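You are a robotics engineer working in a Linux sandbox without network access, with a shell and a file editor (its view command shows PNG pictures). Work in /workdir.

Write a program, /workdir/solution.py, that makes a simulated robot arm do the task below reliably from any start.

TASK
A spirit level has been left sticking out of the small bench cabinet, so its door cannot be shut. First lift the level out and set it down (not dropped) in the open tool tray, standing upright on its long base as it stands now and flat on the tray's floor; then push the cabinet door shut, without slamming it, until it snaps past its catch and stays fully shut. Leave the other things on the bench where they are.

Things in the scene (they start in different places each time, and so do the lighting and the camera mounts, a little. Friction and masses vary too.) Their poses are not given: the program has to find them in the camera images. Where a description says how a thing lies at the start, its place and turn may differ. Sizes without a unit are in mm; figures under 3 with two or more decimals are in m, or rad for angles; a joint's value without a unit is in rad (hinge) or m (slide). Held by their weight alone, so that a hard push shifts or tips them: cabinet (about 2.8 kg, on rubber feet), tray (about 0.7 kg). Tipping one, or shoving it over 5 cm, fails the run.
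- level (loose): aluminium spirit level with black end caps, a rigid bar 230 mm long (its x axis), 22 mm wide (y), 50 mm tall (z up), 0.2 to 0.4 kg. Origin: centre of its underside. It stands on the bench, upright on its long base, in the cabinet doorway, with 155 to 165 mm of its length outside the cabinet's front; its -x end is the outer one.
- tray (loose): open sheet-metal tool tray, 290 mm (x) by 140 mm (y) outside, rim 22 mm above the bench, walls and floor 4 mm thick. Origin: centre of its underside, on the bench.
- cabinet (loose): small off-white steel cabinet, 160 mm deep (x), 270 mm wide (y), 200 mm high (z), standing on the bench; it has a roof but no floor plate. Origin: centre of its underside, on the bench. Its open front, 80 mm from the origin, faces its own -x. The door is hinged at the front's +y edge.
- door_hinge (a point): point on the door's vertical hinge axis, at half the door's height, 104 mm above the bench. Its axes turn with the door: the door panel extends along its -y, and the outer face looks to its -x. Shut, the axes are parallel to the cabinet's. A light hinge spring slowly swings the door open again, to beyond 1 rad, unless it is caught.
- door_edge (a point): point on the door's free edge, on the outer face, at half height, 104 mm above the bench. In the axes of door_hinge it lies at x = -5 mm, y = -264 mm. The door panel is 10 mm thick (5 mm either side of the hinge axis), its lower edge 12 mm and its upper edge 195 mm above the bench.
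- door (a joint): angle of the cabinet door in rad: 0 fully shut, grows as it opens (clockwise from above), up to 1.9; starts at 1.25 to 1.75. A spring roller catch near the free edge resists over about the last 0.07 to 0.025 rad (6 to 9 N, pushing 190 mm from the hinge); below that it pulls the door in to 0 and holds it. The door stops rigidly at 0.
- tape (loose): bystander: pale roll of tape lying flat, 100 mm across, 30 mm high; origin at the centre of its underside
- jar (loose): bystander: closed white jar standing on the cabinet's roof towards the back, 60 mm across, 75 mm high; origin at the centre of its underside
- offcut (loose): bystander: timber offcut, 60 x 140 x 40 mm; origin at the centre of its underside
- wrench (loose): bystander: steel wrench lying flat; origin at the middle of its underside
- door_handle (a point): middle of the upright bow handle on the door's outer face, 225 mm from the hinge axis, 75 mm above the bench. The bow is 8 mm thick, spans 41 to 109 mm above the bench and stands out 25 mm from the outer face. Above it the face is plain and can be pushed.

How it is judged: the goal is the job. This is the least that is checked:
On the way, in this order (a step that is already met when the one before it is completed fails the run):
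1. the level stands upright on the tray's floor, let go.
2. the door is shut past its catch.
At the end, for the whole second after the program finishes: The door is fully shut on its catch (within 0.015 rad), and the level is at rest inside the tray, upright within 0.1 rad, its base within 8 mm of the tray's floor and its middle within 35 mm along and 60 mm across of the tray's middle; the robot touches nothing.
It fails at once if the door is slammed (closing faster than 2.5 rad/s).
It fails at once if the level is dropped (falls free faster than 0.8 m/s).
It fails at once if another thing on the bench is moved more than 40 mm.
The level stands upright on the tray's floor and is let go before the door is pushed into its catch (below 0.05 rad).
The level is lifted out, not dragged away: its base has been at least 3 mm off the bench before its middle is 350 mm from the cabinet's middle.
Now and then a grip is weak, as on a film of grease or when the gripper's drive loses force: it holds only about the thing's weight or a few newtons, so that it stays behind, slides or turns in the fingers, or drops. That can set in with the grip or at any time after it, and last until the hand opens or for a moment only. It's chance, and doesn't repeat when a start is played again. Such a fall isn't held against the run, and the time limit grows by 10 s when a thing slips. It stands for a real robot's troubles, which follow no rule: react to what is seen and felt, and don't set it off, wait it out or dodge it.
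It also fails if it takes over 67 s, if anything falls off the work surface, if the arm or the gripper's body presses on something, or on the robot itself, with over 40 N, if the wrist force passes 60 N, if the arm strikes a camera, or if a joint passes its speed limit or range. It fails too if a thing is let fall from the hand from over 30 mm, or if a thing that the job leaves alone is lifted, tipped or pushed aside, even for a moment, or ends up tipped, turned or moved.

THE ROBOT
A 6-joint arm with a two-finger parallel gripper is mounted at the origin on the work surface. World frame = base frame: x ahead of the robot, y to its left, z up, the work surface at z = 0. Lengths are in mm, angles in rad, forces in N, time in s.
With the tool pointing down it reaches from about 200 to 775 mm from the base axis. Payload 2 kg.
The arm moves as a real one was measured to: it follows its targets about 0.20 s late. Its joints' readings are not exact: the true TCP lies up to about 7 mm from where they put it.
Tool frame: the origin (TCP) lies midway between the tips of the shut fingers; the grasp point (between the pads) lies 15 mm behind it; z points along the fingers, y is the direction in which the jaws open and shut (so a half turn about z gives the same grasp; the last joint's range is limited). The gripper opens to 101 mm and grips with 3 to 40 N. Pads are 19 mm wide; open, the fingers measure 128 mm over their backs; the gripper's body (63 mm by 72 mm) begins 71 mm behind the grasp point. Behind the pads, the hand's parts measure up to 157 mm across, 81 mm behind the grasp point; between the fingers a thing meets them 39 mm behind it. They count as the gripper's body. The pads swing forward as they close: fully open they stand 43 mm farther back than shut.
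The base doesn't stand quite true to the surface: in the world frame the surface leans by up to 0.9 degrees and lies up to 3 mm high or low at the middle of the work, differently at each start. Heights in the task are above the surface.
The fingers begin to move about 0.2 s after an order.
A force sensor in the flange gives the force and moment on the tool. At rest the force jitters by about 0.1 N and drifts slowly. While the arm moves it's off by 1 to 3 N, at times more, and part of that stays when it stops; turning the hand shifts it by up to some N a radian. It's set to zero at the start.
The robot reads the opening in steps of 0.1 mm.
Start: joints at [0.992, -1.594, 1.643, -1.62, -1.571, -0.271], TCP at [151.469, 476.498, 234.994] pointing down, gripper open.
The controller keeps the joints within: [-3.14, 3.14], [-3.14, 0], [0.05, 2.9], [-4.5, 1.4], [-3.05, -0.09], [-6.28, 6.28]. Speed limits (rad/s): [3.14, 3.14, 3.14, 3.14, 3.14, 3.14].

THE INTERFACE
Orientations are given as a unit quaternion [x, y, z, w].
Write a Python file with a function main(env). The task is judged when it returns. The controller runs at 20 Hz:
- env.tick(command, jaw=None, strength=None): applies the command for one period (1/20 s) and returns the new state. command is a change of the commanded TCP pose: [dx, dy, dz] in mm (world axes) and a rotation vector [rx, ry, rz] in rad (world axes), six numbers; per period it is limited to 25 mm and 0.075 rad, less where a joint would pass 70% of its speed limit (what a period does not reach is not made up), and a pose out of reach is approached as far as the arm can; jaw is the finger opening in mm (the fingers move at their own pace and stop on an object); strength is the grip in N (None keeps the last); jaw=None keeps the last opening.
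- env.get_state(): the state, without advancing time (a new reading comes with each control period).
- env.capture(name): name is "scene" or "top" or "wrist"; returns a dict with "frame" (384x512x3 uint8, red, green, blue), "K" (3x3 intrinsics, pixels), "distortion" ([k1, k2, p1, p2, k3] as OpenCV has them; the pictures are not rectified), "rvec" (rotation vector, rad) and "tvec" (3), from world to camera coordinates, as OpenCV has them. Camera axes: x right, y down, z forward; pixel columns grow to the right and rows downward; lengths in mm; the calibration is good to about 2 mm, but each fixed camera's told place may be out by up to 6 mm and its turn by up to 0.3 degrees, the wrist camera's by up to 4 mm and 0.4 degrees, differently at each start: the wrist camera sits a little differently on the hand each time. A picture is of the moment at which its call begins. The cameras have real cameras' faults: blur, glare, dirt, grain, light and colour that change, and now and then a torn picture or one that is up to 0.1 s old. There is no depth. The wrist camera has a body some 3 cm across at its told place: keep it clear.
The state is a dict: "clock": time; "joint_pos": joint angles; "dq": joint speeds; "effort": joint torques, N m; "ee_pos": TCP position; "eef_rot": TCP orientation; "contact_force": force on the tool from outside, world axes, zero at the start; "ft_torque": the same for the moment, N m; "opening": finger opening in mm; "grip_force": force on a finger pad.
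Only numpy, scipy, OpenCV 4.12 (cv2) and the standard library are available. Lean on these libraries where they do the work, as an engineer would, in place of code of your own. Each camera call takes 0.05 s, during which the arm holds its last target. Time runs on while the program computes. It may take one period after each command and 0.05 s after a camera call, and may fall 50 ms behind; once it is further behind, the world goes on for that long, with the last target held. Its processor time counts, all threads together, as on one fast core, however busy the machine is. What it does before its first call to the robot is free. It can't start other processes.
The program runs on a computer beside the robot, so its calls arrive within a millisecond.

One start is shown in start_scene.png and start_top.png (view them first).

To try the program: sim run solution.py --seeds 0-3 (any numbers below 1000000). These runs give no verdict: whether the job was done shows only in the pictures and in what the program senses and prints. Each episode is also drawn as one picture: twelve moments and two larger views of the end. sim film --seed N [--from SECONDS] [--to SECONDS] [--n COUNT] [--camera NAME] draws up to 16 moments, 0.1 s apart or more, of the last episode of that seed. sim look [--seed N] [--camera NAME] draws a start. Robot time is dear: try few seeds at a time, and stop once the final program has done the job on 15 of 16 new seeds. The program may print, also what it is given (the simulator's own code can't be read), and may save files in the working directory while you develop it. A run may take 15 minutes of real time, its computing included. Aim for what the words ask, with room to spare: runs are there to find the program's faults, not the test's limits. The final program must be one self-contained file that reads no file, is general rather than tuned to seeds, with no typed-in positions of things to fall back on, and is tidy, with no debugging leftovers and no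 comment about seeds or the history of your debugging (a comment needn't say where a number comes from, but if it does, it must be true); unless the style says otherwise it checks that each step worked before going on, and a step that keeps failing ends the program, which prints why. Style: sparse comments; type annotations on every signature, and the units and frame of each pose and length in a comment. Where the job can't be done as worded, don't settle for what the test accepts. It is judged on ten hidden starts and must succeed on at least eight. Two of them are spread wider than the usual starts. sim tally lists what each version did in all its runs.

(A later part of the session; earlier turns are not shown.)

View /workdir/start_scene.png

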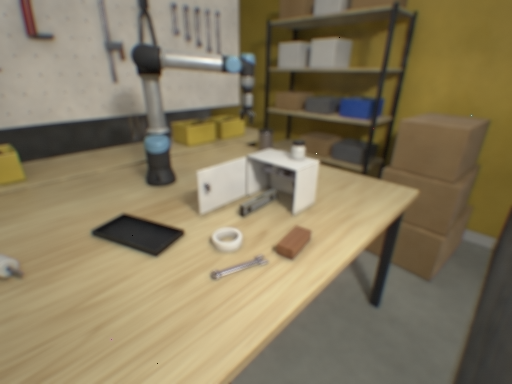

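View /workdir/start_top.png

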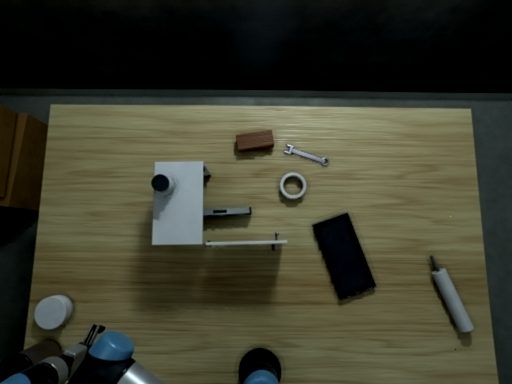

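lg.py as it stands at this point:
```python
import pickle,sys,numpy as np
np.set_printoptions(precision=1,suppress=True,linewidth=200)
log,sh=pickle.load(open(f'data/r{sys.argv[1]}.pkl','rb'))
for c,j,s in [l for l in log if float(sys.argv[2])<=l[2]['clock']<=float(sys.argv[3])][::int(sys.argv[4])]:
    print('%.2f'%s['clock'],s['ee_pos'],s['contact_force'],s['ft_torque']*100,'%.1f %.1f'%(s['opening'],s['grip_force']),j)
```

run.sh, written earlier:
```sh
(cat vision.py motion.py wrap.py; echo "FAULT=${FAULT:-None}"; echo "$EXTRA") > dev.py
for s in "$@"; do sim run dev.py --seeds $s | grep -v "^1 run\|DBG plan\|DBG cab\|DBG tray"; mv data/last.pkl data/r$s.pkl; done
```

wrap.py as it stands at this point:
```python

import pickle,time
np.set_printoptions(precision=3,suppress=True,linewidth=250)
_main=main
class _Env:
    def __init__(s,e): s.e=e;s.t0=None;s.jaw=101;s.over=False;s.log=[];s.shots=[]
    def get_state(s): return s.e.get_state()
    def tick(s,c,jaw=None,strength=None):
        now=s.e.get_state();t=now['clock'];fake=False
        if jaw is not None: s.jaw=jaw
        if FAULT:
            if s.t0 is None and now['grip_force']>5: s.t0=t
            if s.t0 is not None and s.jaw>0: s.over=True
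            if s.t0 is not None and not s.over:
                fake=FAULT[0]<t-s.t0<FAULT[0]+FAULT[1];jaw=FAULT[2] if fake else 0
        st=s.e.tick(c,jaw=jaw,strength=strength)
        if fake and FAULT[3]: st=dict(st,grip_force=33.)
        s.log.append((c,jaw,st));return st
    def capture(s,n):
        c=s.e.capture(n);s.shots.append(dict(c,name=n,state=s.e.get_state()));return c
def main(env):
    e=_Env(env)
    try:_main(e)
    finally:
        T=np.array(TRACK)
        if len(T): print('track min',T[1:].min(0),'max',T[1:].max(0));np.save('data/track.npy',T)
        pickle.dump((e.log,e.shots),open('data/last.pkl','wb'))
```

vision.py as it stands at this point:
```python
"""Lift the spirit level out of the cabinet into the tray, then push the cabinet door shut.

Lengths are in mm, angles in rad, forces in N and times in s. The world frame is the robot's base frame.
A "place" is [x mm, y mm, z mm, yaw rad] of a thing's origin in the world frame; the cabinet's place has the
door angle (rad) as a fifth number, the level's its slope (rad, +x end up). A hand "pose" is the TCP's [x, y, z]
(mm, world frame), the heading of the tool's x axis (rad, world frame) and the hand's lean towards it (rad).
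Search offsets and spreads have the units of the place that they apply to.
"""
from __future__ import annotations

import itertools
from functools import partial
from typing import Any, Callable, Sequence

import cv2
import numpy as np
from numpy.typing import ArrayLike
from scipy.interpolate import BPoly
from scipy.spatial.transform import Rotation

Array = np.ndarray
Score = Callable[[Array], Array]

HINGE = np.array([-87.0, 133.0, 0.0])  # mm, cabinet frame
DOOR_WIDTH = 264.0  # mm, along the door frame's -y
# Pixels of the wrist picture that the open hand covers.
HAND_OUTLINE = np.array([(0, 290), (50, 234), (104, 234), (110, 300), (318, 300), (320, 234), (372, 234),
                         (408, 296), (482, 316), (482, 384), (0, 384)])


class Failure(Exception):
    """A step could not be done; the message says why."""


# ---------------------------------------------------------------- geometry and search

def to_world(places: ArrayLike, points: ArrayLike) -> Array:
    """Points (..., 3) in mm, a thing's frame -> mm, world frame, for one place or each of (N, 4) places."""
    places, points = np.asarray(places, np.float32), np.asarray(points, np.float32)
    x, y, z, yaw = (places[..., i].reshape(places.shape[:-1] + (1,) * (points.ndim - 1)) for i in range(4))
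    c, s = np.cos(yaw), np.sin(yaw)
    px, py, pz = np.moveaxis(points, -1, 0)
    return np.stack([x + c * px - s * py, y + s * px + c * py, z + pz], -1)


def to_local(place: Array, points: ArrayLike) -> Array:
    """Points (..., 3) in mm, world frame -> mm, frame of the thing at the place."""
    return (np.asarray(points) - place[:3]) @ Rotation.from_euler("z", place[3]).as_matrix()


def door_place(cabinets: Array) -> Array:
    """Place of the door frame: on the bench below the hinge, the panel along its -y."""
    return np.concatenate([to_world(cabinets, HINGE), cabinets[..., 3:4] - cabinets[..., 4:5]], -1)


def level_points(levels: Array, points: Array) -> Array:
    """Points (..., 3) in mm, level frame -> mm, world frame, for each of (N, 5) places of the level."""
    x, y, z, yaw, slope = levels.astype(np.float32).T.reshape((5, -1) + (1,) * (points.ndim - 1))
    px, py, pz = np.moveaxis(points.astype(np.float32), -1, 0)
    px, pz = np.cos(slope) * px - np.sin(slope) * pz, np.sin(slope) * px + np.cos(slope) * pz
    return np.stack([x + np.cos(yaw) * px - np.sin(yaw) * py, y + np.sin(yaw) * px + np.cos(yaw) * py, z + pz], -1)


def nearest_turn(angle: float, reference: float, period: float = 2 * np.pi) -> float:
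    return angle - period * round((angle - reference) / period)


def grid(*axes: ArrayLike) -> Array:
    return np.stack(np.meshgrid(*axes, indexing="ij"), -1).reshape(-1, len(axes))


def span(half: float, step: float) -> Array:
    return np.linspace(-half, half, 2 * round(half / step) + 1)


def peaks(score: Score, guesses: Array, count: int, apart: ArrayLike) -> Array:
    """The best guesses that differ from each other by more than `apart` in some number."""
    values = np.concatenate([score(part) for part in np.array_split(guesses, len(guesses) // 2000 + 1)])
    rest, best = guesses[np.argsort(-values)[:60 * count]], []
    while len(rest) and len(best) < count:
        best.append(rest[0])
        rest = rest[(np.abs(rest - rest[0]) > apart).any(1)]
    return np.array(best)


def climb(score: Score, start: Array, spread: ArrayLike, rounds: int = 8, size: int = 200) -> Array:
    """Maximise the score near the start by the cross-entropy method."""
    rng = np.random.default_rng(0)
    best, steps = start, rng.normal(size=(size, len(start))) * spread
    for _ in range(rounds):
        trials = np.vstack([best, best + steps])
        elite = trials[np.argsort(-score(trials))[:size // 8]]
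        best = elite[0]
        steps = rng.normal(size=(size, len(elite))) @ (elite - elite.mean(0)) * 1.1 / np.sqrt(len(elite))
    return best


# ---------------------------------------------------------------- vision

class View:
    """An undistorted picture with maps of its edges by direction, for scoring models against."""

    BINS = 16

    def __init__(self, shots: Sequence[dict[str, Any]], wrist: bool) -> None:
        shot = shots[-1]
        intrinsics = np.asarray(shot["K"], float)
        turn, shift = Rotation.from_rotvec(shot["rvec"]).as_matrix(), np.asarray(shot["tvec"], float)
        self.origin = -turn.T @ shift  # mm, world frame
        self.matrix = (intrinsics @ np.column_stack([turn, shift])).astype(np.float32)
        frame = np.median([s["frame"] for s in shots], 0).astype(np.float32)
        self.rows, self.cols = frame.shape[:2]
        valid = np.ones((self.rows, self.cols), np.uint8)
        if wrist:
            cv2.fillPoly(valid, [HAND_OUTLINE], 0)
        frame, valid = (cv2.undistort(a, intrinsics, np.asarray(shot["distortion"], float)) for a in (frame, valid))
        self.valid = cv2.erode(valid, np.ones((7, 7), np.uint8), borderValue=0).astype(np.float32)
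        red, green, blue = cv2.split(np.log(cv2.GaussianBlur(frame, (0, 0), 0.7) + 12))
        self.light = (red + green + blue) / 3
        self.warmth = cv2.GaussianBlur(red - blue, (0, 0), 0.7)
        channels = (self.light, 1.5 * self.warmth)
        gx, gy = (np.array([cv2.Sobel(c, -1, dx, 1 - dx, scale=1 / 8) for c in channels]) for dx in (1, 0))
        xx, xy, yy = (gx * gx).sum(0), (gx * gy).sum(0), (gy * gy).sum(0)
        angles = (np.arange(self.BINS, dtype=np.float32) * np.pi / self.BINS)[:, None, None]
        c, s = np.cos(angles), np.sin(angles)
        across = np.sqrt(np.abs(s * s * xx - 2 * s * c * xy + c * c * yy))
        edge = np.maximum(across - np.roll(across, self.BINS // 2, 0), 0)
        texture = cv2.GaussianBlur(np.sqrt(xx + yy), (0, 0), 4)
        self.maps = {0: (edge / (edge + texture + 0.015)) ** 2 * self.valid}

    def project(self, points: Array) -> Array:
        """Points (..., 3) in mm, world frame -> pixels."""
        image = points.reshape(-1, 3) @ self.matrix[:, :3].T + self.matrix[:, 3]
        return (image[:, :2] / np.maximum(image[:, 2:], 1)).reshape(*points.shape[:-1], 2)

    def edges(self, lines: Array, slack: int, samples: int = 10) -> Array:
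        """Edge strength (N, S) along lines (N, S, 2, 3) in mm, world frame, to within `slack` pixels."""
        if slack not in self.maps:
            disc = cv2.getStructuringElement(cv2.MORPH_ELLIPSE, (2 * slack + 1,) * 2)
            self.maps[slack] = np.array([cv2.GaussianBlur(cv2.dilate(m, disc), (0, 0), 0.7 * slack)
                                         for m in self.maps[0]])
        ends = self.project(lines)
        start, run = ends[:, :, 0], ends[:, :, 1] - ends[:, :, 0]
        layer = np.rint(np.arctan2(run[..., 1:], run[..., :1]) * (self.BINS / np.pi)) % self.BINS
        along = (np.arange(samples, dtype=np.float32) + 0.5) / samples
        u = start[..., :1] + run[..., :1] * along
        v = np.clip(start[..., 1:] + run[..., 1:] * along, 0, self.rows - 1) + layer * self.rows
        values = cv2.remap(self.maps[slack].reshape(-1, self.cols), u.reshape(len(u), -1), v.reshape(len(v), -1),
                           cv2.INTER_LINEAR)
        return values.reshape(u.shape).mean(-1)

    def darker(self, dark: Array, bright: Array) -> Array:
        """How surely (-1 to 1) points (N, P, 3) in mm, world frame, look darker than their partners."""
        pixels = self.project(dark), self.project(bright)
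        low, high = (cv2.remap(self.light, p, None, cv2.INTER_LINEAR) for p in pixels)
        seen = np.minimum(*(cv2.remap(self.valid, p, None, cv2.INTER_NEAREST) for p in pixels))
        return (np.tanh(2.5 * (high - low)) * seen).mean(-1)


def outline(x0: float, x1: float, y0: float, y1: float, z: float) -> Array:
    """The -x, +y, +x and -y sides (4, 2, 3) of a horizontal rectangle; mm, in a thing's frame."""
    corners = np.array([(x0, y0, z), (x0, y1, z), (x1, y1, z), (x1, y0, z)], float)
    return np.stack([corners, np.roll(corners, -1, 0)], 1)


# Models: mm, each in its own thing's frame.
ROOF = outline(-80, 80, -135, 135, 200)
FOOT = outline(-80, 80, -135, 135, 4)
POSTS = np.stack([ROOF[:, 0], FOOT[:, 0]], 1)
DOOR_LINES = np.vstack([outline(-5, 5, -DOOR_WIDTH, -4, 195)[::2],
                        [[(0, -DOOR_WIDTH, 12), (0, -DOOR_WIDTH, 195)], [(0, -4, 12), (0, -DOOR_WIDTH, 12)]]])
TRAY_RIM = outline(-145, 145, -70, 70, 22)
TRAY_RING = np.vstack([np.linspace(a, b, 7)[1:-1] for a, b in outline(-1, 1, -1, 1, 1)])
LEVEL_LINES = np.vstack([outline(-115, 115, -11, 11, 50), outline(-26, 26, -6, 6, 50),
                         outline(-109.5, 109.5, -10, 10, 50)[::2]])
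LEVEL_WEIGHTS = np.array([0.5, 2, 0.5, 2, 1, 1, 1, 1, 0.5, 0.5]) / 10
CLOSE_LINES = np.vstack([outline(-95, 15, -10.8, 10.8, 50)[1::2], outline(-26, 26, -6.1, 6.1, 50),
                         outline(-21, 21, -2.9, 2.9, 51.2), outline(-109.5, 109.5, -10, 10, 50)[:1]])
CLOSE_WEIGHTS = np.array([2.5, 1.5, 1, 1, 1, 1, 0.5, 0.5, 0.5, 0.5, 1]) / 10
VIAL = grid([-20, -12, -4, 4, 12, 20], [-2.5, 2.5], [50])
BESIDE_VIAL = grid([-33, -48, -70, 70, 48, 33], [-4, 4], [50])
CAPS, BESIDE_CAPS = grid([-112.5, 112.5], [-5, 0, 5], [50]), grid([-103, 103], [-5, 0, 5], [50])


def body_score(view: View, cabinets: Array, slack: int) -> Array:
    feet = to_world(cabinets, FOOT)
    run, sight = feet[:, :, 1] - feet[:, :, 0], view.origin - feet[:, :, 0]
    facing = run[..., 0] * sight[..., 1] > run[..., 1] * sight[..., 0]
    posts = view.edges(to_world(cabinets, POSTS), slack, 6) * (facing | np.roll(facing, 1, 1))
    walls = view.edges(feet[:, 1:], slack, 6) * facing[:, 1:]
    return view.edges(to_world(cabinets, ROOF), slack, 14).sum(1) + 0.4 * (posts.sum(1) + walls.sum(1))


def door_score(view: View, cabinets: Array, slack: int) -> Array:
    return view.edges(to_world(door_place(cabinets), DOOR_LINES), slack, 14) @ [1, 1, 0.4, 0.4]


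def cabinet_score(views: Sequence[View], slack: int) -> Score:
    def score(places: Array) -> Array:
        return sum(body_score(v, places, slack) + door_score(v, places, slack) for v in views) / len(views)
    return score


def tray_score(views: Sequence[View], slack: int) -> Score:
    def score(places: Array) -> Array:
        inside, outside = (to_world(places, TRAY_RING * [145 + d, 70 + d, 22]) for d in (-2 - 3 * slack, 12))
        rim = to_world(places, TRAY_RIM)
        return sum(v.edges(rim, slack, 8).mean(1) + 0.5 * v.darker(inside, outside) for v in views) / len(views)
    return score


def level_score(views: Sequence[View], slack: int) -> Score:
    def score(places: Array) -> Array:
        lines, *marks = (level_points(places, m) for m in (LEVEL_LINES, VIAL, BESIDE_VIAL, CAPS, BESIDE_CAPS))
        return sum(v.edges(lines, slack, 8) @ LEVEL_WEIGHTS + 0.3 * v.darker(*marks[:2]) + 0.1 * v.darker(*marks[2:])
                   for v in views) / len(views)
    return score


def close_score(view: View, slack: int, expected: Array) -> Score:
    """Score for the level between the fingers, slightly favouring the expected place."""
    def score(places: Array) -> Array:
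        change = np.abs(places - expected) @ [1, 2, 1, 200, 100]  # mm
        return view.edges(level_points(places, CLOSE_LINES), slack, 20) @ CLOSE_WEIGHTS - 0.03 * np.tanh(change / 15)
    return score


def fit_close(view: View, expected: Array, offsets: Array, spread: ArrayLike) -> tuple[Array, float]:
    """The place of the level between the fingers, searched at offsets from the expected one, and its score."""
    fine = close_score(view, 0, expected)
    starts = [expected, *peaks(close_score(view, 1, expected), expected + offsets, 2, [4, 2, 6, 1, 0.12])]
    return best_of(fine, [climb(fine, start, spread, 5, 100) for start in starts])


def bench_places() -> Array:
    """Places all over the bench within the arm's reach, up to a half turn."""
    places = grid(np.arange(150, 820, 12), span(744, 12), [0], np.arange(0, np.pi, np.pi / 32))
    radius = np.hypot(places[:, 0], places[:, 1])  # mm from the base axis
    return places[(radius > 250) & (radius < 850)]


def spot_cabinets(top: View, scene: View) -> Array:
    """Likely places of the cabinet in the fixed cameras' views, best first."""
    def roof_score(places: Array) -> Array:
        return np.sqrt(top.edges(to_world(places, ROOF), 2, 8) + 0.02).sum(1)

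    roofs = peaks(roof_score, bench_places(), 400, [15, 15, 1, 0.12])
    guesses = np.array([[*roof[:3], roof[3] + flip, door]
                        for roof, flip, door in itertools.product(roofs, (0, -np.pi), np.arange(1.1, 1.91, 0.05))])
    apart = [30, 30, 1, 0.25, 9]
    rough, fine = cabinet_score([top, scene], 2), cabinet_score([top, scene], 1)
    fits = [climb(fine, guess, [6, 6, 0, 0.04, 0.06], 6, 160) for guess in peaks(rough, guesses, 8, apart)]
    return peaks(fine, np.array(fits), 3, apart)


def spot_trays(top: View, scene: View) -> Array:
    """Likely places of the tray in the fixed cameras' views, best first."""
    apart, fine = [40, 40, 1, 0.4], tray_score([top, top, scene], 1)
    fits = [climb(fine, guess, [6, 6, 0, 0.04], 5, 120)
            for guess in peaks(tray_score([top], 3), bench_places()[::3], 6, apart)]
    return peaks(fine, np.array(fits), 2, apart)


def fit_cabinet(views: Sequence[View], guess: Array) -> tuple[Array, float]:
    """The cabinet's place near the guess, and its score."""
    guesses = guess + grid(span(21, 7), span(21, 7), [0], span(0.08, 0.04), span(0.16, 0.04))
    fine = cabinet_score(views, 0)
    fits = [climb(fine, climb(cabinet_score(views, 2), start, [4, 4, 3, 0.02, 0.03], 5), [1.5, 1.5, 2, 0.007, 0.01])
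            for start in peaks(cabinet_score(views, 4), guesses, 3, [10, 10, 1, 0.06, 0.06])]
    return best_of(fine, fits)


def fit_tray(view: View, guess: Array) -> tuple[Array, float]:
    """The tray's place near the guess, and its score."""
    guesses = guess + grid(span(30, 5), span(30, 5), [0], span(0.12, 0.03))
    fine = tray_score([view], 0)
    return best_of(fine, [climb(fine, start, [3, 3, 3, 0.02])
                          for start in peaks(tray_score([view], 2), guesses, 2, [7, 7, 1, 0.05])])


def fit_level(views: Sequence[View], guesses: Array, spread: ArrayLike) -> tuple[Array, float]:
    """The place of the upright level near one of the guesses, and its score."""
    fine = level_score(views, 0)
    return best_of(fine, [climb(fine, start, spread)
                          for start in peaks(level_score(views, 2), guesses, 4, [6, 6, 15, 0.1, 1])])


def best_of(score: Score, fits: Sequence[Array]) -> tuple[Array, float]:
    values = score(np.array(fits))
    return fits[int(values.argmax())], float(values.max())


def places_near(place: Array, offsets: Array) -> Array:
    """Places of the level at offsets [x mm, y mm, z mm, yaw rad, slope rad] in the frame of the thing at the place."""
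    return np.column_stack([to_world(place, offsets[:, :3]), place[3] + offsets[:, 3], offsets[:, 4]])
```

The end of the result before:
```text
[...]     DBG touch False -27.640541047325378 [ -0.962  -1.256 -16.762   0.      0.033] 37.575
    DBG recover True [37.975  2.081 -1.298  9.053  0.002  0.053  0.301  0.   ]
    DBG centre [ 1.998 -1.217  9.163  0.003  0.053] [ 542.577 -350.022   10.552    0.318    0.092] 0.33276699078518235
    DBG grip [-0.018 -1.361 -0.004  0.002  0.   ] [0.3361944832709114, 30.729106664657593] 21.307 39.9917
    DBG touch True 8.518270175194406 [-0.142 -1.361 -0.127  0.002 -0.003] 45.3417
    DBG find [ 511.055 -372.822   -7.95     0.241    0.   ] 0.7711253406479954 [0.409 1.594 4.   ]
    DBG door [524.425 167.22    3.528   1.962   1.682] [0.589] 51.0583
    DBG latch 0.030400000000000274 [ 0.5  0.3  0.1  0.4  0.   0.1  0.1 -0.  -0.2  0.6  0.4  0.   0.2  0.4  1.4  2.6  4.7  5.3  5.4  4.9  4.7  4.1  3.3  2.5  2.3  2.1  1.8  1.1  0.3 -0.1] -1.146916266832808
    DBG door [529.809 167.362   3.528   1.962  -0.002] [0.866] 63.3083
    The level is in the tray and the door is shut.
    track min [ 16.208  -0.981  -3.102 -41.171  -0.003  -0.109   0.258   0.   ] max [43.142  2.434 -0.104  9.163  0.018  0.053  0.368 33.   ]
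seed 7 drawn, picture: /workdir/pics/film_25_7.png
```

```bash
cd /workdir; sed -i 's/pickle.dump((e.log,e.shots)/pickle.dump((e.log,e.shots[:100])/' wrap.py; sim film --seed 5 --from 19.3 --to 20.4 --n 12 --camera wrist; cp $(ls -t pics/* | head -1) m.png; python3 lg.py 5 19.1 20.3 1
```

View /workdir/m.png

```text
picture: /workdir/pics/part_0_5.png
19.19 [649.  168.1  66. ] [ 3.8 -7.6 -3. ] [-93.  -26.6 -37.5] 21.2 33.0 23
19.29 [653.5 162.6  65.8] [ 4.4 -8.6 -3.6] [-97.8 -30.5 -40.1] 21.2 33.0 23
19.39 [659.7 154.6  65.7] [ 4.3 -8.6 -0.7] [-85.5 -28.7 -40. ] 22.9 33.0 23
19.49 [667.4 144.1  65.5] [ 4.  -7.2 -1.5] [-84.1 -28.5 -36.3] 23.0 33.0 23
19.59 [676.1 131.   65.2] [ 5.  -8.3 -0.8] [-92.6 -36.6 -39.4] 23.0 0.0 0
19.64 [679.1 126.1  65.1] [ 5.7 -8.9 -1.2] [-111.3  -47.8  -42. ] 23.0 0.0 0
19.69 [679.7 124.7  64.9] [ 4.5 -8.3 -0.8] [-89.5 -31.5 -39.5] 23.0 0.0 0
19.74 [679.6 124.9  64.9] [ 4.7 -7.9 -0.4] [-80.  -31.2 -40. ] 23.0 0.0 0
19.79 [679.3 125.3  64.9] [ 4.7 -7.7 -0.3] [-78.4 -29.6 -40. ] 18.0 0.0 0
19.84 [679.1 125.6  65. ] [ 4.2 -8.2 -0.7] [-80.7 -28.2 -39.1] 11.6 0.0 0
19.89 [679.  125.8  65. ] [ 4.3 -8.1 -0.9] [-82.8 -26.7 -40.2] 5.3 0.0 0
19.94 [678.9 125.9  65. ] [ 4.6 -8.6 -0.7] [-82.4 -27.5 -41. ] 0.3 0.0 0
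19.99 [678.8 126.   65. ] [ 4.5 -8.7 -0.5] [-82.9 -28.5 -40.7] 0.0 0.0 0
20.04 [678.8 126.   65. ] [ 4.5 -8.5 -0.8] [-82.4 -27.6 -41.2] -0.0 0.0 0
20.09 [678.8 126.1  65. ] [ 4.4 -8.6 -0.8] [-82.9 -27.3 -40.7] -0.0 0.0 0
20.14 [678.8 126.1  65. ] [ 4.3 -8.5 -0.8] [-82.8 -27.6 -40.1] -0.0 0.0 0
20.19 [678.7 126.1  65. ] [ 4.4 -8.2 -0.6] [-82.3 -27.8 -40. ] -0.0 0.0 0
20.24 [678.7 126.1  65. ] [ 4.1 -8.3 -1. ] [-82.4 -27.8 -39.8] -0.0 0.0 0
20.29 [678.7 126.1  65.1] [ 4.1 -8.2 -1.1] [-83.3 -28.3 -39.6] -0.0 0.0 0
```

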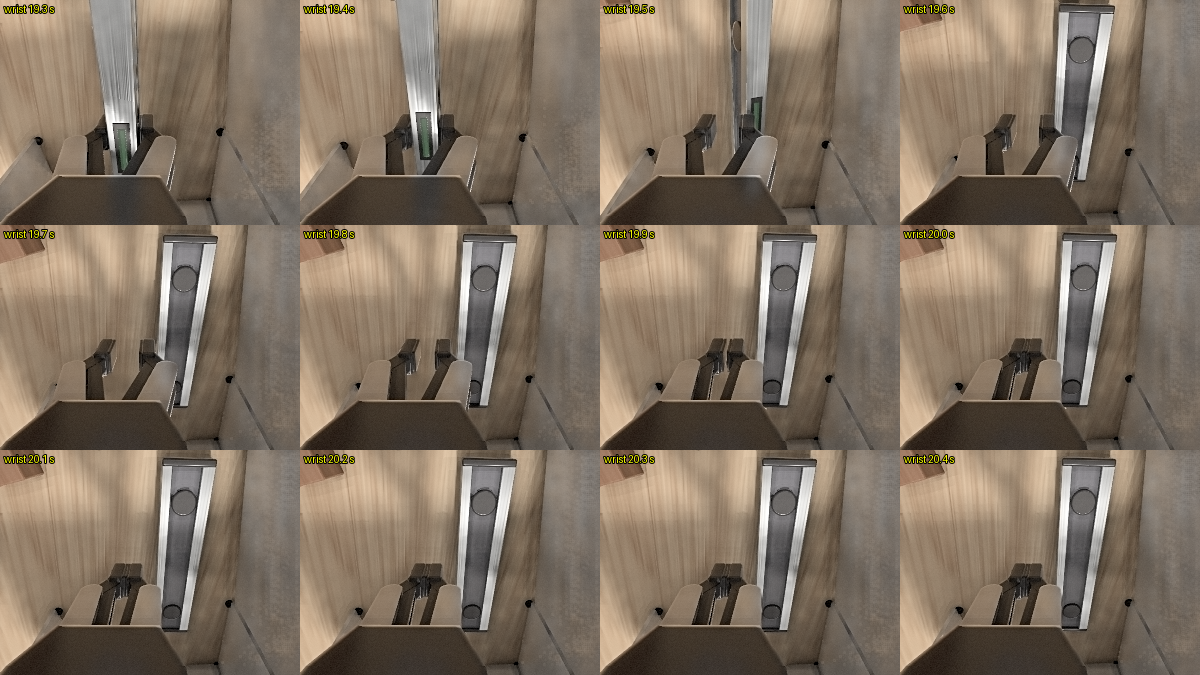

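```bash
cd /workdir; EXTRA='
_latch=latch_door;_n=[]
def latch_door(arm,cabinet,start):
    if _n: return _latch(arm,cabinet,start)
    _n.append(1);arm.move(push_pose(cabinet,0.075),speed=20);arm.settle();away=push_pose(cabinet,0,60)
    arm.move(away, np.r_[away[:2], cabinet[2] + OVER_DOOR, away[3:]], speed=250)
' bash run.sh 11; cat vision.py motion.py | grep -v DBG > solution.py; python3 -c "import solution"; awk 'length>120' solution.py; sed -n '/-- arm/,$p' solution.py
```

```text
seed 11: ran (55.32 s, 2.07 s of it while the program computed)
  peaks (forces smoothed over 0.04 s; joint_speed as a share of its limit): {'wrist_N': 11.19, 'joint_speed': 0.32}
  printed:
    DBG centre [ 4.666 -2.216 -6.65   0.001  0.   ] [683.604 164.811  -3.195   1.837   0.   ] 0.32331411848090247
    DBG grip [ 0.41   1.02  -0.624  0.     0.   ] [0.3324457563709317, 34.37644958496094] 21.164 16.5667
    DBG touch True 8.61498777407736 [-0.959  1.02  -0.245  0.    -0.016] 25.7167
    DBG find [ 415.24  -313.847   -7.301    0.28     0.   ] 0.7826188564300537 [-1.46   4.264  4.   ]
    DBG door [598.585 265.461  -0.555   1.879   1.489] [0.576] 31.5833
    DBG door [599.066 265.686  -0.555   1.879   1.235] [0.601] 41.7333
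    The door did not stay shut.
    DBG latch 0.02820000000000028 [ 0.3 -0.2 -0.2  0.1  0.   0.  -0.2 -0.1  0.3  0.   0.2  0.8  1.8  3.   4.3  5.3  5.6  5.2  4.7  4.4  3.5  3.9  2.9  2.2  1.8  1.   1.2  0.1 -0.2 -1.1] -1.384294025300813
    DBG door [602.987 269.504  -0.555   1.879  -0.002] [0.734] 53.7417
    The level is in the tray and the door is shut.
    track min [16.567 -0.96   1.02  -0.847  0.    -0.016  0.33  33.728] max [23.317  0.451  1.02  -0.244  0.     0.     0.35  34.376]
seed 11 drawn, picture: /workdir/pics/film_26_11.png
# ---------------------------------------------------------------- arm

PERIOD = 0.05  # s
OPEN, AJAR, LOOSE = 101.0, 46.0, 34.0  # mm between the pads
GRIP = 35.0  # N
LEAN = 0.19  # rad; keeps the hand clear of the roof while it holds the level's middle
HOLD = np.array([15 * np.sin(LEAN), 0, 27 - 15 * np.cos(LEAN)])  # TCP in mm, level frame
CARRY = 52.0  # mm from the bench to the carried level's base
OVER_DOOR, OVER_JAR = 245.0, 410.0  # mm from the bench to the TCP
PUSH_RADIUS = 222.0  # mm from the hinge axis
PUSH_LEAN = 0.26  # rad
BEFORE_CATCH = 0.125  # rad, door angle
HELD_WINDOW = np.s_[:318, 110:290]  # pixels of the wrist picture that show the held level


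def hand_turn(pose: Array) -> Rotation:
    return Rotation.from_euler("ZYX", [pose[3], pose[4], np.pi])


class Arm:
    """Moves the hand along smooth paths and keeps its commanded pose."""

    def __init__(self, env: Any) -> None:
        self.env = env
        self.state = env.get_state()
        self.turn = Rotation.from_quat(self.state["eef_rot"])
        self.pose = np.array([*self.state["ee_pos"], *self.turn.as_euler("ZYX")[:2]])
        self.zero = np.zeros(3)

    @property
    def position(self) -> Array:
        """Measured TCP; mm, world frame."""
        return np.asarray(self.state["ee_pos"])

    @property
    def force(self) -> Array:
        """Force on the tool since the last tare; N, world frame."""
        return np.asarray(self.state["contact_force"]) - self.zero

    def step(self, pose: Array, jaw: float | None = None) -> None:
        turn = hand_turn(pose)
        command = np.concatenate([pose[:3] - self.pose[:3], (turn * self.turn.inv()).as_rotvec()])
        self.state = self.env.tick(command.tolist(), jaw=jaw, strength=GRIP)
        self.pose, self.turn = np.array(pose, float), turn

    def path(self, controls: Sequence[Array], speed: float) -> Array:
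        """One pose per period on the Bezier curve from here by the control poses, at up to `speed` mm/s."""
        poses = BPoly(np.array([self.pose, *controls])[:, None], [0, 1])(np.linspace(0, 1, 100))
        steps = np.diff(poses, axis=0)
        lengths = np.linalg.norm(steps[:, :3], axis=1)
        times = np.r_[0, np.cumsum(np.hypot(lengths / speed, np.linalg.norm(steps[:, 3:], axis=1) / 1.4) + 1e-9)]
        ramp = np.hanning(14 if speed > 100 else 8)[1:-1]
        rates = np.convolve(np.ones(int(np.ceil(times[-1] / PERIOD))), ramp)
        moments = np.cumsum(rates) / rates.sum() * times[-1]
        return np.column_stack([np.interp(moments, times, column) for column in poses.T])

    def move(self, *controls: Array, speed: float = 420, jaw: float | None = None, limit: float = np.inf) -> bool:
        """Follow a path; halts and returns False if the force passes the limit."""
        for pose in self.path(controls, speed):
            self.step(pose, jaw)
            if np.linalg.norm(self.force) > limit:
                self.halt()
                return False
        return True

    def halt(self, share: float = 1.0) -> None:
        """Take back a share of the lead that the target has over the lagging arm."""
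        goal = self.pose + share * np.r_[self.position - self.pose[:3], 0, 0]
        for pose in np.linspace(self.pose, goal, int(np.linalg.norm(goal - self.pose) / 20) + 2)[1:]:
            self.step(pose)

    def at_height(self, z: float) -> Array:
        """The present pose with the TCP at z mm, world frame."""
        return np.r_[self.pose[:2], z, self.pose[3:]]

    def settle(self) -> None:
        for tick in range(20):
            self.step(self.pose)
            if tick >= 3 and np.abs(self.state["dq"]).max() < 0.006:
                break

    def tare(self) -> None:
        readings = []
        for _ in range(4):
            self.step(self.pose)
            readings.append(self.state["contact_force"])
        self.zero = np.mean(readings, 0)

    def set_jaw(self, opening: float) -> None:
        for tick in range(50):
            before = self.state["opening"]
            self.step(self.pose, opening)
            if tick >= 7 and abs(self.state["opening"] - before) < 0.15:
                break

    def look(self, camera: str = "wrist") -> View:
        if camera == "wrist":
            self.settle()
        return View([self.env.capture(camera) for _ in range(3)], camera == "wrist")


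def pose_at(place: Array, point: ArrayLike, lean: float = 0.0) -> Array:
    """Hand pose with the TCP at a point (mm, the thing's frame) and the wrist camera towards the thing's -x."""
    return np.array([*to_world(place, point), place[3] - np.pi, lean], float)


def viewpoint(place: Array, point: ArrayLike, lean: float = 0.0) -> Array:
    """As pose_at, but drawn in to where the raised arm reaches."""
    pose = pose_at(place, point, lean)
    radius = np.hypot(*pose[:2])  # mm from the base axis
    pose[:2] *= np.clip(radius, 300, 740) / radius
    return pose


# ---------------------------------------------------------------- the job

class Grip:
    """Follows the level between the fingers with the wrist camera.

    Its places are in the hold frame, which is fixed to the hand where the level's own frame belongs.
    """

    def __init__(self, arm: Arm) -> None:
        self.arm = arm
        shot = arm.env.capture("wrist")
        turn = hand_turn(arm.pose) * hand_turn(pose_at(np.zeros(4), HOLD, LEAN)).inv()
        camera = Rotation.from_rotvec(shot["rvec"])
        self.camera = dict(shot, rvec=(camera * turn).as_rotvec(),
                           tvec=camera.apply(arm.position - turn.apply(HOLD)) + shot["tvec"],
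                           K=shot["K"] - np.outer([HELD_WINDOW[1].start, 0, 0], [0, 0, 1]))
        self.shift = np.zeros(5)  # the level's place

    def measure(self, offsets: Array, spread: ArrayLike, least: float = 0.15) -> bool:
        """Update the level's place from a new picture; False if no fit reaches the least score."""
        view = View([dict(self.camera, frame=self.arm.env.capture("wrist")["frame"][HELD_WINDOW])], False)
        place, match = fit_close(view, self.shift, offsets, spread)
        if match > least:
            self.shift = place
        return match > least

    def track(self) -> None:
        self.measure(grid(span(6, 1.5), [0], np.arange(-20, 7, 2), [0], span(0.2, 0.05)), [0.7, 0, 1, 0, 0.015])

    def recover(self) -> bool:
        """Search widely after a slip; True if the level is still between the fingers."""
        places = grid(span(45, 2.5), span(6, 1.5), np.arange(-54, 12, 3), [0], span(0.32, 0.08))
        found = self.measure(places - self.shift, [1.5, 0.7, 2, 0.01, 0.04], 0.21)
        return found and self.shift[2] > -38

    def take(self) -> None:
        """Centre the fingers on the level's middle and close them."""
        arm = self.arm
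        self.measure(grid(span(14, 2), span(7, 0.7), span(9, 3), [0], [0]), [1, 0.5, 1.5, 0.01, 0])
        level = self.level()
        level[4] *= abs(level[4]) > 0.04
        arm.tare()
        arm.move(grasp_pose(level), speed=40, limit=7)
        arm.settle()
        arm.set_jaw(0)
        self.shift = np.zeros(5)
        self.measure(grid(span(8, 1.5), span(3.5, 0.7), span(9, 3), [0], [0]), [1, 0.5, 1.5, 0.005, 0])

    @property
    def holding(self) -> bool:
        return 17 < self.arm.state["opening"] < 27  # mm between the pads

    @property
    def firm(self) -> bool:
        return self.holding and self.arm.state["grip_force"] > 0.3 * GRIP

    def level(self) -> Array:
        """The level's place in the world frame."""
        frame = np.r_[self.arm.position, self.arm.pose[3] + np.pi, self.arm.pose[4] - LEAN]
        return np.r_[level_points(frame[None], self.shift[:3] - HOLD)[0], frame[3:] + self.shift[3:]]

    def pose_for(self, place: Array, height: float) -> Array:
        """Hand pose that holds the level flat, its base `height` mm above the place."""
        slope = self.shift[4] if abs(self.shift[4]) > 0.03 else 0.0
        hold = Rotation.from_euler("y", slope).apply(HOLD - self.shift[:3])  # TCP in mm, level frame
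        return pose_at(place, hold + [0, 0, height], LEAN - slope)


def plan_carry(level: Array, bench: float, cabinet: Array, tray: Array) -> Array:
    """Control places (5, 4) of a Bezier path round the door to the tray, from z = bench (mm, world frame)."""
    start = np.r_[level[:2], bench, level[3]]
    # Discs [x, y, radius] in mm: level, hand and camera in the level frame; door and walls in their own frames.
    load = np.vstack([grid(span(104, 26), [0], [15]), grid([-25], [-14, 14], [42]), [[-60, 0, 40], [-110, 22, 20]]])
    door = np.vstack([grid([0], np.linspace(-DOOR_WIDTH, 0, 12), [6]), [[28, -230, 8], [-26, -225, 5]]])
    walls = np.vstack([grid(span(80, 40), [-135, 135], [5]), grid([80], span(90, 45), [5])])
    fixed = np.vstack([to_world(door_place(cabinet), door), to_world(cabinet, walls)])[:, :2] @ [1, 1j]
    radii = (load[:, 2:] + np.r_[door[:, 2], walls[:, 2]]).astype(np.float32)
    roof = to_world(cabinet, grid([-80], span(135, 27), [0]))[:, :2] @ [1, 1j]
    basis = BPoly(np.eye(5)[:, None], [0, 1])(np.linspace(0, 1, 28))

    def controls(trials: Array, goal: Array) -> Array:
        """A trial is three [x mm, y mm, yaw rad] in the world frame and the end's y in mm, tray frame."""
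        places = np.tile(np.linspace(start, goal, 5), (len(trials), 1, 1))
        places[:, 1:4, [0, 1, 3]] = trials[:, :9].reshape(-1, 3, 3)
        places[:, 4, :3] = to_world(tray, np.outer(np.clip(trials[:, 9], -20, 20), [0, 1, 0]))
        return places

    def gaps(paths: Array) -> Array:
        """Horizontal clearance in mm at each place."""
        discs = (to_world(paths, load)[..., :2] @ [1, 1j]).astype(np.complex64)
        low = (np.abs(discs[..., None] - fixed.astype(np.complex64)) - radii).min((-1, -2))
        return np.minimum(low, (np.abs(discs[..., -4:, None] - roof) - load[-4:, 2:]).min((-1, -2)))

    def merit(trials: Array, goal: Array) -> Array:
        paths = basis @ controls(trials, goal)
        steps = np.linalg.norm(np.diff(paths, axis=1) * [1, 1, 1, 120], axis=2)
        radius = np.hypot(paths[..., 0], paths[..., 1])  # mm from the base axis
        crowding = np.maximum(38 - gaps(paths), 0) ** 2 + (radius - np.clip(radius, 300, 780)) ** 2
        return -np.sqrt(steps.shape[1] * (steps ** 2).sum(1)) - crowding.sum(1) - 0.3 * trials[:, 9] ** 2

    plans = []
    beyond = to_world(door_place(cabinet), [[90, -DOOR_WIDTH - 60, 0], [60, -DOOR_WIDTH - 160, 0]])
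    yaw = nearest_turn(tray[3], start[3], np.pi)
    for end_yaw in (yaw, yaw - np.copysign(np.pi, yaw - start[3])):
        goal = np.r_[tray[:3], end_yaw]
        direct = np.r_[np.linspace(start, goal, 5)[1:4, [0, 1, 3]].ravel(), 0]
        around = np.r_[beyond[0, :2], start[3], beyond[1, :2], direct[5:]]
        guess, _ = best_of(partial(merit, goal=goal), [direct, around])
        best = climb(partial(merit, goal=goal), guess, [60, 60, 0.4] * 3 + [8], 16, 160)
        places = controls(best[None], goal)
        if gaps(basis @ places).min() > 3:
            plans.append((merit(best[None], goal)[0], places[0]))
    if not plans:
        raise Failure("there is no clear way for the level round the door to the tray")
    return max(plans, key=lambda plan: plan[0])[1]


def survey(arm: Arm) -> tuple[Array, Array, Array]:
    """Places of the cabinet, the level and the tray: spotted by the fixed cameras, measured by the wrist's."""
    top, scene = arm.look("top"), arm.look("scene")
    for guess in spot_cabinets(top, scene):
        guess[3] = nearest_turn(guess[3], np.pi)
        arm.move(arm.at_height(OVER_JAR), viewpoint(guess, [-165, 50, 320]))  # mm, cabinet frame
        views = [arm.look()]
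        arm.move(viewpoint(guess, [-215, -70, 270], LEAN))  # mm, cabinet frame
        views.append(arm.look())
        cabinet, cabinet_match = fit_cabinet(views, guess)
        doorway = grid(span(12, 4) - 125, span(90, 3), span(6, 6), span(0.32, 0.04), [0])  # cabinet frame
        level, level_match = fit_level(views, places_near(cabinet, doorway), [2, 2, 3, 0.02, 0])
        if cabinet_match > 0.5 and level_match > 0.4:
            break
    else:
        raise Failure("the cabinet with the level in its doorway was not found")
    for guess in spot_trays(top, scene):
        arm.move(viewpoint(np.r_[guess[:3], cabinet[3]], [-20, -22, 290]))  # mm from the tray, cabinet axes
        tray, match = fit_tray(arm.look(), guess)
        if match > 0.35:
            return cabinet, level, tray
    raise Failure("the tray was not found")


def grasp_pose(level: Array, above: float = 0.0) -> Array:
    """Hand pose `above` mm over the grasp of the level's middle."""
    tip = level_points(level[None], HOLD + [-0.15 * above, 0, above])[0]  # mm, world frame
    return np.array([*tip, level[3] - np.pi, LEAN + level[4]], float)


def reach_for(arm: Arm, level: Array) -> bool:
    """Bring the fingers down either side of the level; False if they meet something."""
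    arm.move(grasp_pose(level, OVER_DOOR), jaw=AJAR)
    arm.settle()
    arm.tare()
    clear = arm.move(grasp_pose(level, 60), speed=220, limit=12) and arm.move(grasp_pose(level, 5), speed=50, limit=7)
    arm.settle()
    return clear or arm.position[2] < grasp_pose(level, 12)[2]


def carry_along(arm: Arm, grip: Grip, controls: Sequence[Array], speed: float) -> bool:
    """Follow a path at up to `speed` mm/s, watching the level; halts and returns False if it slips or bumps."""
    before, doubts = grip.shift, 0
    arm.zero += arm.force
    for pose in arm.path(controls, 2 * speed):  # every other period goes to a picture
        arm.step(pose)
        arm.zero += 0.2 * arm.force  # the sensor's zero wanders as the hand turns
        if grip.holding:
            grip.track()
        moved = grip.shift - before
        sag = 115 * abs(moved[4]) - moved[2]  # mm that the level's lower end has sunk
        doubts = doubts + 1 if sag > 8 or not grip.firm else 0
        bumped = np.linalg.norm(arm.force) > 12
        if doubts > 1 or sag > 16 or bumped or not grip.holding:
            arm.halt(1.0 if bumped else 0.4)
            return False
    return True


def carry(arm: Arm, grip: Grip, route: Array, cabinet: Array, tray: Array) -> bool:
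    """Lift the level and bring it over the tray; False if it needs a new grip first."""
    if not carry_along(arm, grip, [grip.pose_for(route[0], CARRY)], 50):
        return False
    for _ in range(2):
        if carry_along(arm, grip, [grip.pose_for(place, CARRY) for place in route[1:]], 210):
            return True
        arm.settle()
        # A brief slip that leaves the level well between the pads needs no new grip.
        if not (grip.firm and grip.recover()) or grip.shift[2] < -22 or abs(grip.shift[4]) > 0.12:
            break
        route = plan_carry(grip.level(), route[0, 2], cabinet, tray)
        if not carry_along(arm, grip, [grip.pose_for(route[0], CARRY)], 50):
            break
    return False


def set_down(arm: Arm, grip: Grip, floor: float, speed: float) -> bool:
    """Lower at `speed` mm/s until the level is borne, at most a little past z = floor (mm, world frame)."""
    while grip.holding and arm.force[2] < 5 and arm.pose[2] > floor + HOLD[2] - 14:
        arm.step(arm.at_height(arm.pose[2] - speed * PERIOD))
    borne = arm.force[2] > 1.5
    arm.halt()
    arm.settle()
    return borne


def transfer(arm: Arm, route: Array, cabinet: Array, tray: Array) -> Array:
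    """Grip the level, take it to the tray and let go. Returns the place at which it left the hand."""
    bench = route[0, 2]  # z in mm, world frame
    grip = Grip(arm)
    for _ in range(3):
        grip.take()
        route[0, [0, 1, 3]] = grip.level()[[0, 1, 3]]
        if grip.firm and carry(arm, grip, route, cabinet, tray):
            arm.settle()
            grip.track()
            arm.tare()
            arm.move(grip.pose_for(np.r_[grip.level()[:2], tray[2], grip.level()[3]], 20), speed=60, limit=7)
            if not set_down(arm, grip, tray[2] + 4, 10):
                print("The tray's floor was not felt under the level.")
            break
        print("The level slipped in the fingers.")
        arm.settle()
        if not (grip.holding and grip.recover()):
            break
        arm.tare()
        set_down(arm, grip, bench + 8, 20)
        if not grip.holding:
            break
        arm.set_jaw(LOOSE)  # the fingers stay close enough to keep it from toppling
        if not grip.recover():
            break
        route = plan_carry(grip.level(), bench, cabinet, tray)
    level = grip.level()
    if arm.state["opening"] > 17:
        arm.set_jaw(AJAR)
    return level


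def find_level(arm: Arm, near: Array, tray: Array) -> Array:
    """Raise the hand and find the level near a place."""
    near = np.r_[near[:2], tray[2], near[3]]
    arm.move(arm.at_height(near[2] + OVER_DOOR))
    arm.move(viewpoint(near, [-30, -22, 290]), speed=100, jaw=OPEN)  # mm, level frame
    views = [arm.look()]
    guesses = places_near(near, grid(span(12, 4), span(12, 3), [4], span(0.08, 0.04), [0]))
    level, match = fit_level(views, guesses, [2, 2, 0, 0.02, 0])
    if match > 0.5 and in_tray(level, tray):
        return level
    guesses = places_near(near, grid(span(100, 5), span(100, 4), [10], span(0.6, 0.05), [0]))
    level, _ = fit_level(views, guesses, [2, 2, 4, 0.02, 0])
    arm.move(viewpoint(level, [-70, 25, 250], LEAN))  # mm, level frame
    views.append(arm.look())
    guesses = places_near(level, grid(span(12, 4), span(9, 3), span(28, 4), span(0.04, 0.04), span(0.25, 0.05)))
    level, match = fit_level(views, guesses, [2, 2, 2, 0.02, 0.03])
    if match < 0.42:
        raise Failure("the level is not to be seen upright where it left the hand; it may have toppled")
    return level


def in_tray(level: Array, tray: Array) -> bool:
    ends = to_local(tray, to_world(level, [[-115, 0, 0], [115, 0, 0]]))  # mm, tray frame
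    return bool((np.abs(ends[:, :2]) < [141, 52]).all() and abs(level[4]) < 0.05)


def move_level(arm: Arm, cabinet: Array, level: Array, tray: Array) -> None:
    bench = level[2]  # z in mm, world frame
    for _ in range(3):
        route = plan_carry(level, bench, cabinet, tray)
        if reach_for(arm, level):
            level = transfer(arm, route, cabinet, tray)
        level = find_level(arm, level, tray)
        if in_tray(level, tray):
            return
        print("The level is not in the tray yet.")
    raise Failure("the level could not be brought into the tray in three tries")


def push_pose(cabinet: Array, angle: float, gap: float = 0.0) -> Array:
    """Hand pose with the shut fingers above the handle, `gap` mm off the outer face of the door at `angle` rad."""
    fingers = 9.5 * abs(np.cos(angle)) + 14 * abs(np.sin(angle))  # mm from the TCP to the side that touches
    height = np.interp(angle, [0.15, 0.8], [145, 170])  # mm above the bench
    tip = to_world(door_place(np.r_[cabinet[:4], angle]), [-5 - fingers - gap, -PUSH_RADIUS, height])
    return np.array([*tip, cabinet[3] - np.pi, PUSH_LEAN], float)


def door_angle(arm: Arm, cabinet: Array) -> float:
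    """Look at the door from above and return its angle in rad."""
    arm.move(viewpoint(cabinet, [-170, 0, 290]), jaw=OPEN)  # mm, cabinet frame
    view = arm.look()
    guesses = np.r_[cabinet[:4], 0] + grid(span(4, 4), span(4, 4), [0], [0], np.arange(0, 1.91, 0.01))
    guess, _ = best_of(cabinet_score([view], 2), guesses)
    place = climb(cabinet_score([view], 1), guess, [1, 1, 0, 0, 0.01])
    if door_score(view, place[None], 1)[0] < 0.15:
        raise Failure("the door cannot be made out")
    return place[4]


def swing_door(arm: Arm, cabinet: Array, start: float, end: float) -> None:
    """Come down outside the door and sweep from one door angle to the other (rad)."""
    pose = push_pose(cabinet, start)
    arm.move(np.r_[pose[:2], cabinet[2] + OVER_DOOR, pose[3:]], jaw=0)
    arm.settle()
    arm.tare()
    if not arm.move(pose, speed=120, limit=10):
        raise Failure("the fingers met something on their way down outside the door")
    rates = np.convolve(np.ones(int((start - end) / 0.6 / PERIOD)), np.hanning(22))  # 0.6 rad/s at most
    for angle in start + np.cumsum(rates) / rates.sum() * (end - start):
        arm.step(push_pose(cabinet, angle))
        if np.linalg.norm(arm.force) > 13:
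            arm.halt()
            raise Failure("something blocks the door")


def latch_door(arm: Arm, cabinet: Array, start: float) -> None:
    """Press on slowly from a door angle (rad) until the catch gives way or the door stops, then back off."""
    inward = np.array([np.cos(cabinet[3]), np.sin(cabinet[3]), 0])
    arm.settle()
    arm.tare()
    pushes = [0.0] * 3  # N
    for angle in np.arange(start, -0.05, -0.0022):
        arm.step(push_pose(cabinet, angle))
        pushes.append(-arm.force @ inward)
        if pushes[-1] > 11:
            arm.halt()
            break
        if max(pushes) > 3.5 and max(pushes[-3:]) < 0.2 * max(pushes):
            break
    arm.settle()
    away = push_pose(cabinet, 0, 60)
    arm.move(away, np.r_[away[:2], cabinet[2] + OVER_DOOR, away[3:]], speed=250)


def shut_door(arm: Arm, cabinet: Array) -> None:
    widest = max(door_angle(arm, cabinet), cabinet[4])
    for _ in range(3):
        swing_door(arm, cabinet, widest + 0.14, BEFORE_CATCH)
        latch_door(arm, cabinet, BEFORE_CATCH)
        angle = door_angle(arm, cabinet)
        if angle < 0.045:  # the catch either pulls the door fully shut or throws it back past 0.07 rad
            return
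        print("The door did not stay shut.")
        widest = max(widest, angle)
    raise Failure("the door did not stay shut in three tries")


def main(env: Any) -> None:
    arm = Arm(env)
    try:
        cabinet, level, tray = survey(arm)
        move_level(arm, cabinet, level, tray)
        shut_door(arm, cabinet)
    except Failure as failure:
        print(f"Stopped: {failure}.")
    else:
        print("The level is in the tray and the door is shut.")
```

```bash
cd /workdir; python3 - <<'E'
def rep(s,a,b):
    assert a in s,a
    return s.replace(a,b)
s=open('motion.py').read()
s=rep(s,'''        if not (grip.holding and grip.recover()):
            break
        arm.tare()''','''        arm.tare()''')
s=rep(s,'''        if carry_along(arm, grip, [grip.pose_for(place, CARRY) for place in route[1:]], 210):
            return True
        arm.settle()
''','''        arrived = carry_along(arm, grip, [grip.pose_for(place, CARRY) for place in route[1:]], 210)
        arm.settle()
        if arrived:
            return grip.holding
''')
s=rep(s,'''            arm.settle()
            grip.track()
            arm.tare()
            arm.move(grip.pose_for(np.r_[grip.level()[:2], tray[2], grip.level()[3]], 20), speed=60, limit=7)
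            if not set_down(arm, grip, tray[2] + 4, 10):''','''            grip.track()
            arm.tare()
            floor = np.r_[grip.level()[:2], tray[2] + TRAY_FLOOR, grip.level()[3]]  # place under the level
            arm.move(grip.pose_for(floor, 16), speed=60, limit=7)
            if not set_down(arm, grip, floor[2], 10):''')
s=rep(s,"span(12, 3), [4], span","span(12, 3), [TRAY_FLOOR], span")
s=rep(s,"grid(span(14, 2), span(7, 0.7), span(9, 3)","grid(span(16, 2), span(7, 0.7), span(12, 3)")
s=rep(s,'''< 0.006:
                break
''','''< 0.006:
                break
        if np.linalg.norm(self.position - self.pose[:3]) > 6:  # mm; the controller cut a move short
            self.pose[:3] = self.position
''')
s=rep(s,"if the force passes the limit.","if the force passes the limit (N).")
s=rep(s,'''opening: float) -> None:
''','''opening: float) -> None:
        """Order an opening in mm and wait for the fingers to stop."""
''')
s=rep(s,"self.shift[2] > -38\n","self.shift[2] > -38  # mm, hold frame\n")
s=rep(s,"# the level's place\n","# the level's place; mm and rad, hold frame\n")
s=rep(s,"        level[4] *= abs(level[4]) > 0.04\n","        if abs(level[4]) < 0.04:  # rad; within the fit's noise\n            level[4] = 0\n")
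s=rep(s,"well between the pads needs","well between the pads (mm and rad, hold frame) needs")
s=rep(s,'''    if arm.state["opening"] > 17:''','''    if arm.state["opening"] > 17:  # mm''')
s=rep(s,'''    beyond = to_world(door_place(cabinet), [[90, -DOOR_WIDTH - 60, 0], [60, -DOOR_WIDTH - 160, 0]])''','''    past_edge = [[90, -DOOR_WIDTH - 60, 0], [60, -DOOR_WIDTH - 160, 0]]  # mm, door frame
    beyond = to_world(door_place(cabinet), past_edge)''')
s=rep(s,"    fixed = np.vstack([to_world(door","    # From here on, plan-view points are x + iy in mm, world frame.\n    fixed = np.vstack([to_world(door")
s=rep(s,"[1, 1, 1, 120], axis=2)","[1, 1, 1, 120], axis=2)  # mm, at 120 mm per rad")
s=rep(s,"or throws it back past 0.07 rad","or lets it swing open")
open('motion.py','w').write(s)
v=open('vision.py').read()
v=rep(v,"# Pixels of the wrist picture that the open","TRAY_FLOOR = 4.0  # z in mm, tray frame\n# Pixels of the wrist picture that the open")
open('vision.py','w').write(v)
E
cat vision.py motion.py | grep -v DBG > solution.py; sim run solution.py --seeds 100-107
```

```text
seed 100: ran (43.7 s, 1.4 s of it while the program computed)
  peaks (forces smoothed over 0.04 s; joint_speed as a share of its limit): {'wrist_N': 8.11, 'joint_speed': 0.29}
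  printed:
    The level is in the tray and the door is shut.
seed 101: ran (42.65 s, 1.55 s of it while the program computed)
  peaks (forces smoothed over 0.04 s; joint_speed as a share of its limit): {'wrist_N': 14.1, 'joint_speed': 0.48}
  printed:
    The level is in the tray and the door is shut.
seed 102: ran (45.73 s, 1.53 s of it while the program computed)
  peaks (forces smoothed over 0.04 s; joint_speed as a share of its limit): {'wrist_N': 11.84, 'joint_speed': 0.31}
  printed:
    The level is in the tray and the door is shut.
seed 103: ran (43.15 s, 1.5 s of it while the program computed)
  peaks (forces smoothed over 0.04 s; joint_speed as a share of its limit): {'wrist_N': 9.64, 'joint_speed': 0.3}
  printed:
    The level is in the tray and the door is shut.
seed 104: ran (53.47 s, 2.12 s of it while the program computed)
  peaks (forces smoothed over 0.04 s; joint_speed as a share of its limit): {'wrist_N': 9.47, 'joint_speed': 0.32}
  printed:
    The level slipped in the fingers.
    The level slipped in the fingers.
    The level is in the tray and the door is shut.
seed 105: ran (45.11 s, 1.51 s of it while the program computed)
  peaks (forces smoothed over 0.04 s; joint_speed as a share of its limit): {'wrist_N': 9.76, 'joint_speed': 0.32}
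  printed:
    The level is in the tray and the door is shut.
seed 106: ran (46.01 s, 1.56 s of it while the program computed)
  peaks (forces smoothed over 0.04 s; joint_speed as a share of its limit): {'wrist_N': 8.04, 'joint_speed': 0.39}
  printed:
    The level is in the tray and the door is shut.
seed 107: ran (46.31 s, 1.56 s of it while the program computed)
  peaks (forces smoothed over 0.04 s; joint_speed as a share of its limit): {'wrist_N': 10.14, 'joint_speed': 0.35}
  printed:
    The level is in the tray and the door is shut.
seed 100 drawn, picture: /workdir/pics/film_34_100.png
seed 101 drawn, picture: /workdir/pics/film_34_101.png
seed 102 drawn, picture: /workdir/pics/film_34_102.png
seed 103 drawn, picture: /workdir/pics/film_34_103.png
seed 104 drawn, picture: /workdir/pics/film_34_104.png
seed 105 drawn, picture: /workdir/pics/film_34_105.png
seed 106 drawn, picture: /workdir/pics/film_34_106.png
seed 107 drawn, picture: /workdir/pics/film_34_107.png
8 run
```

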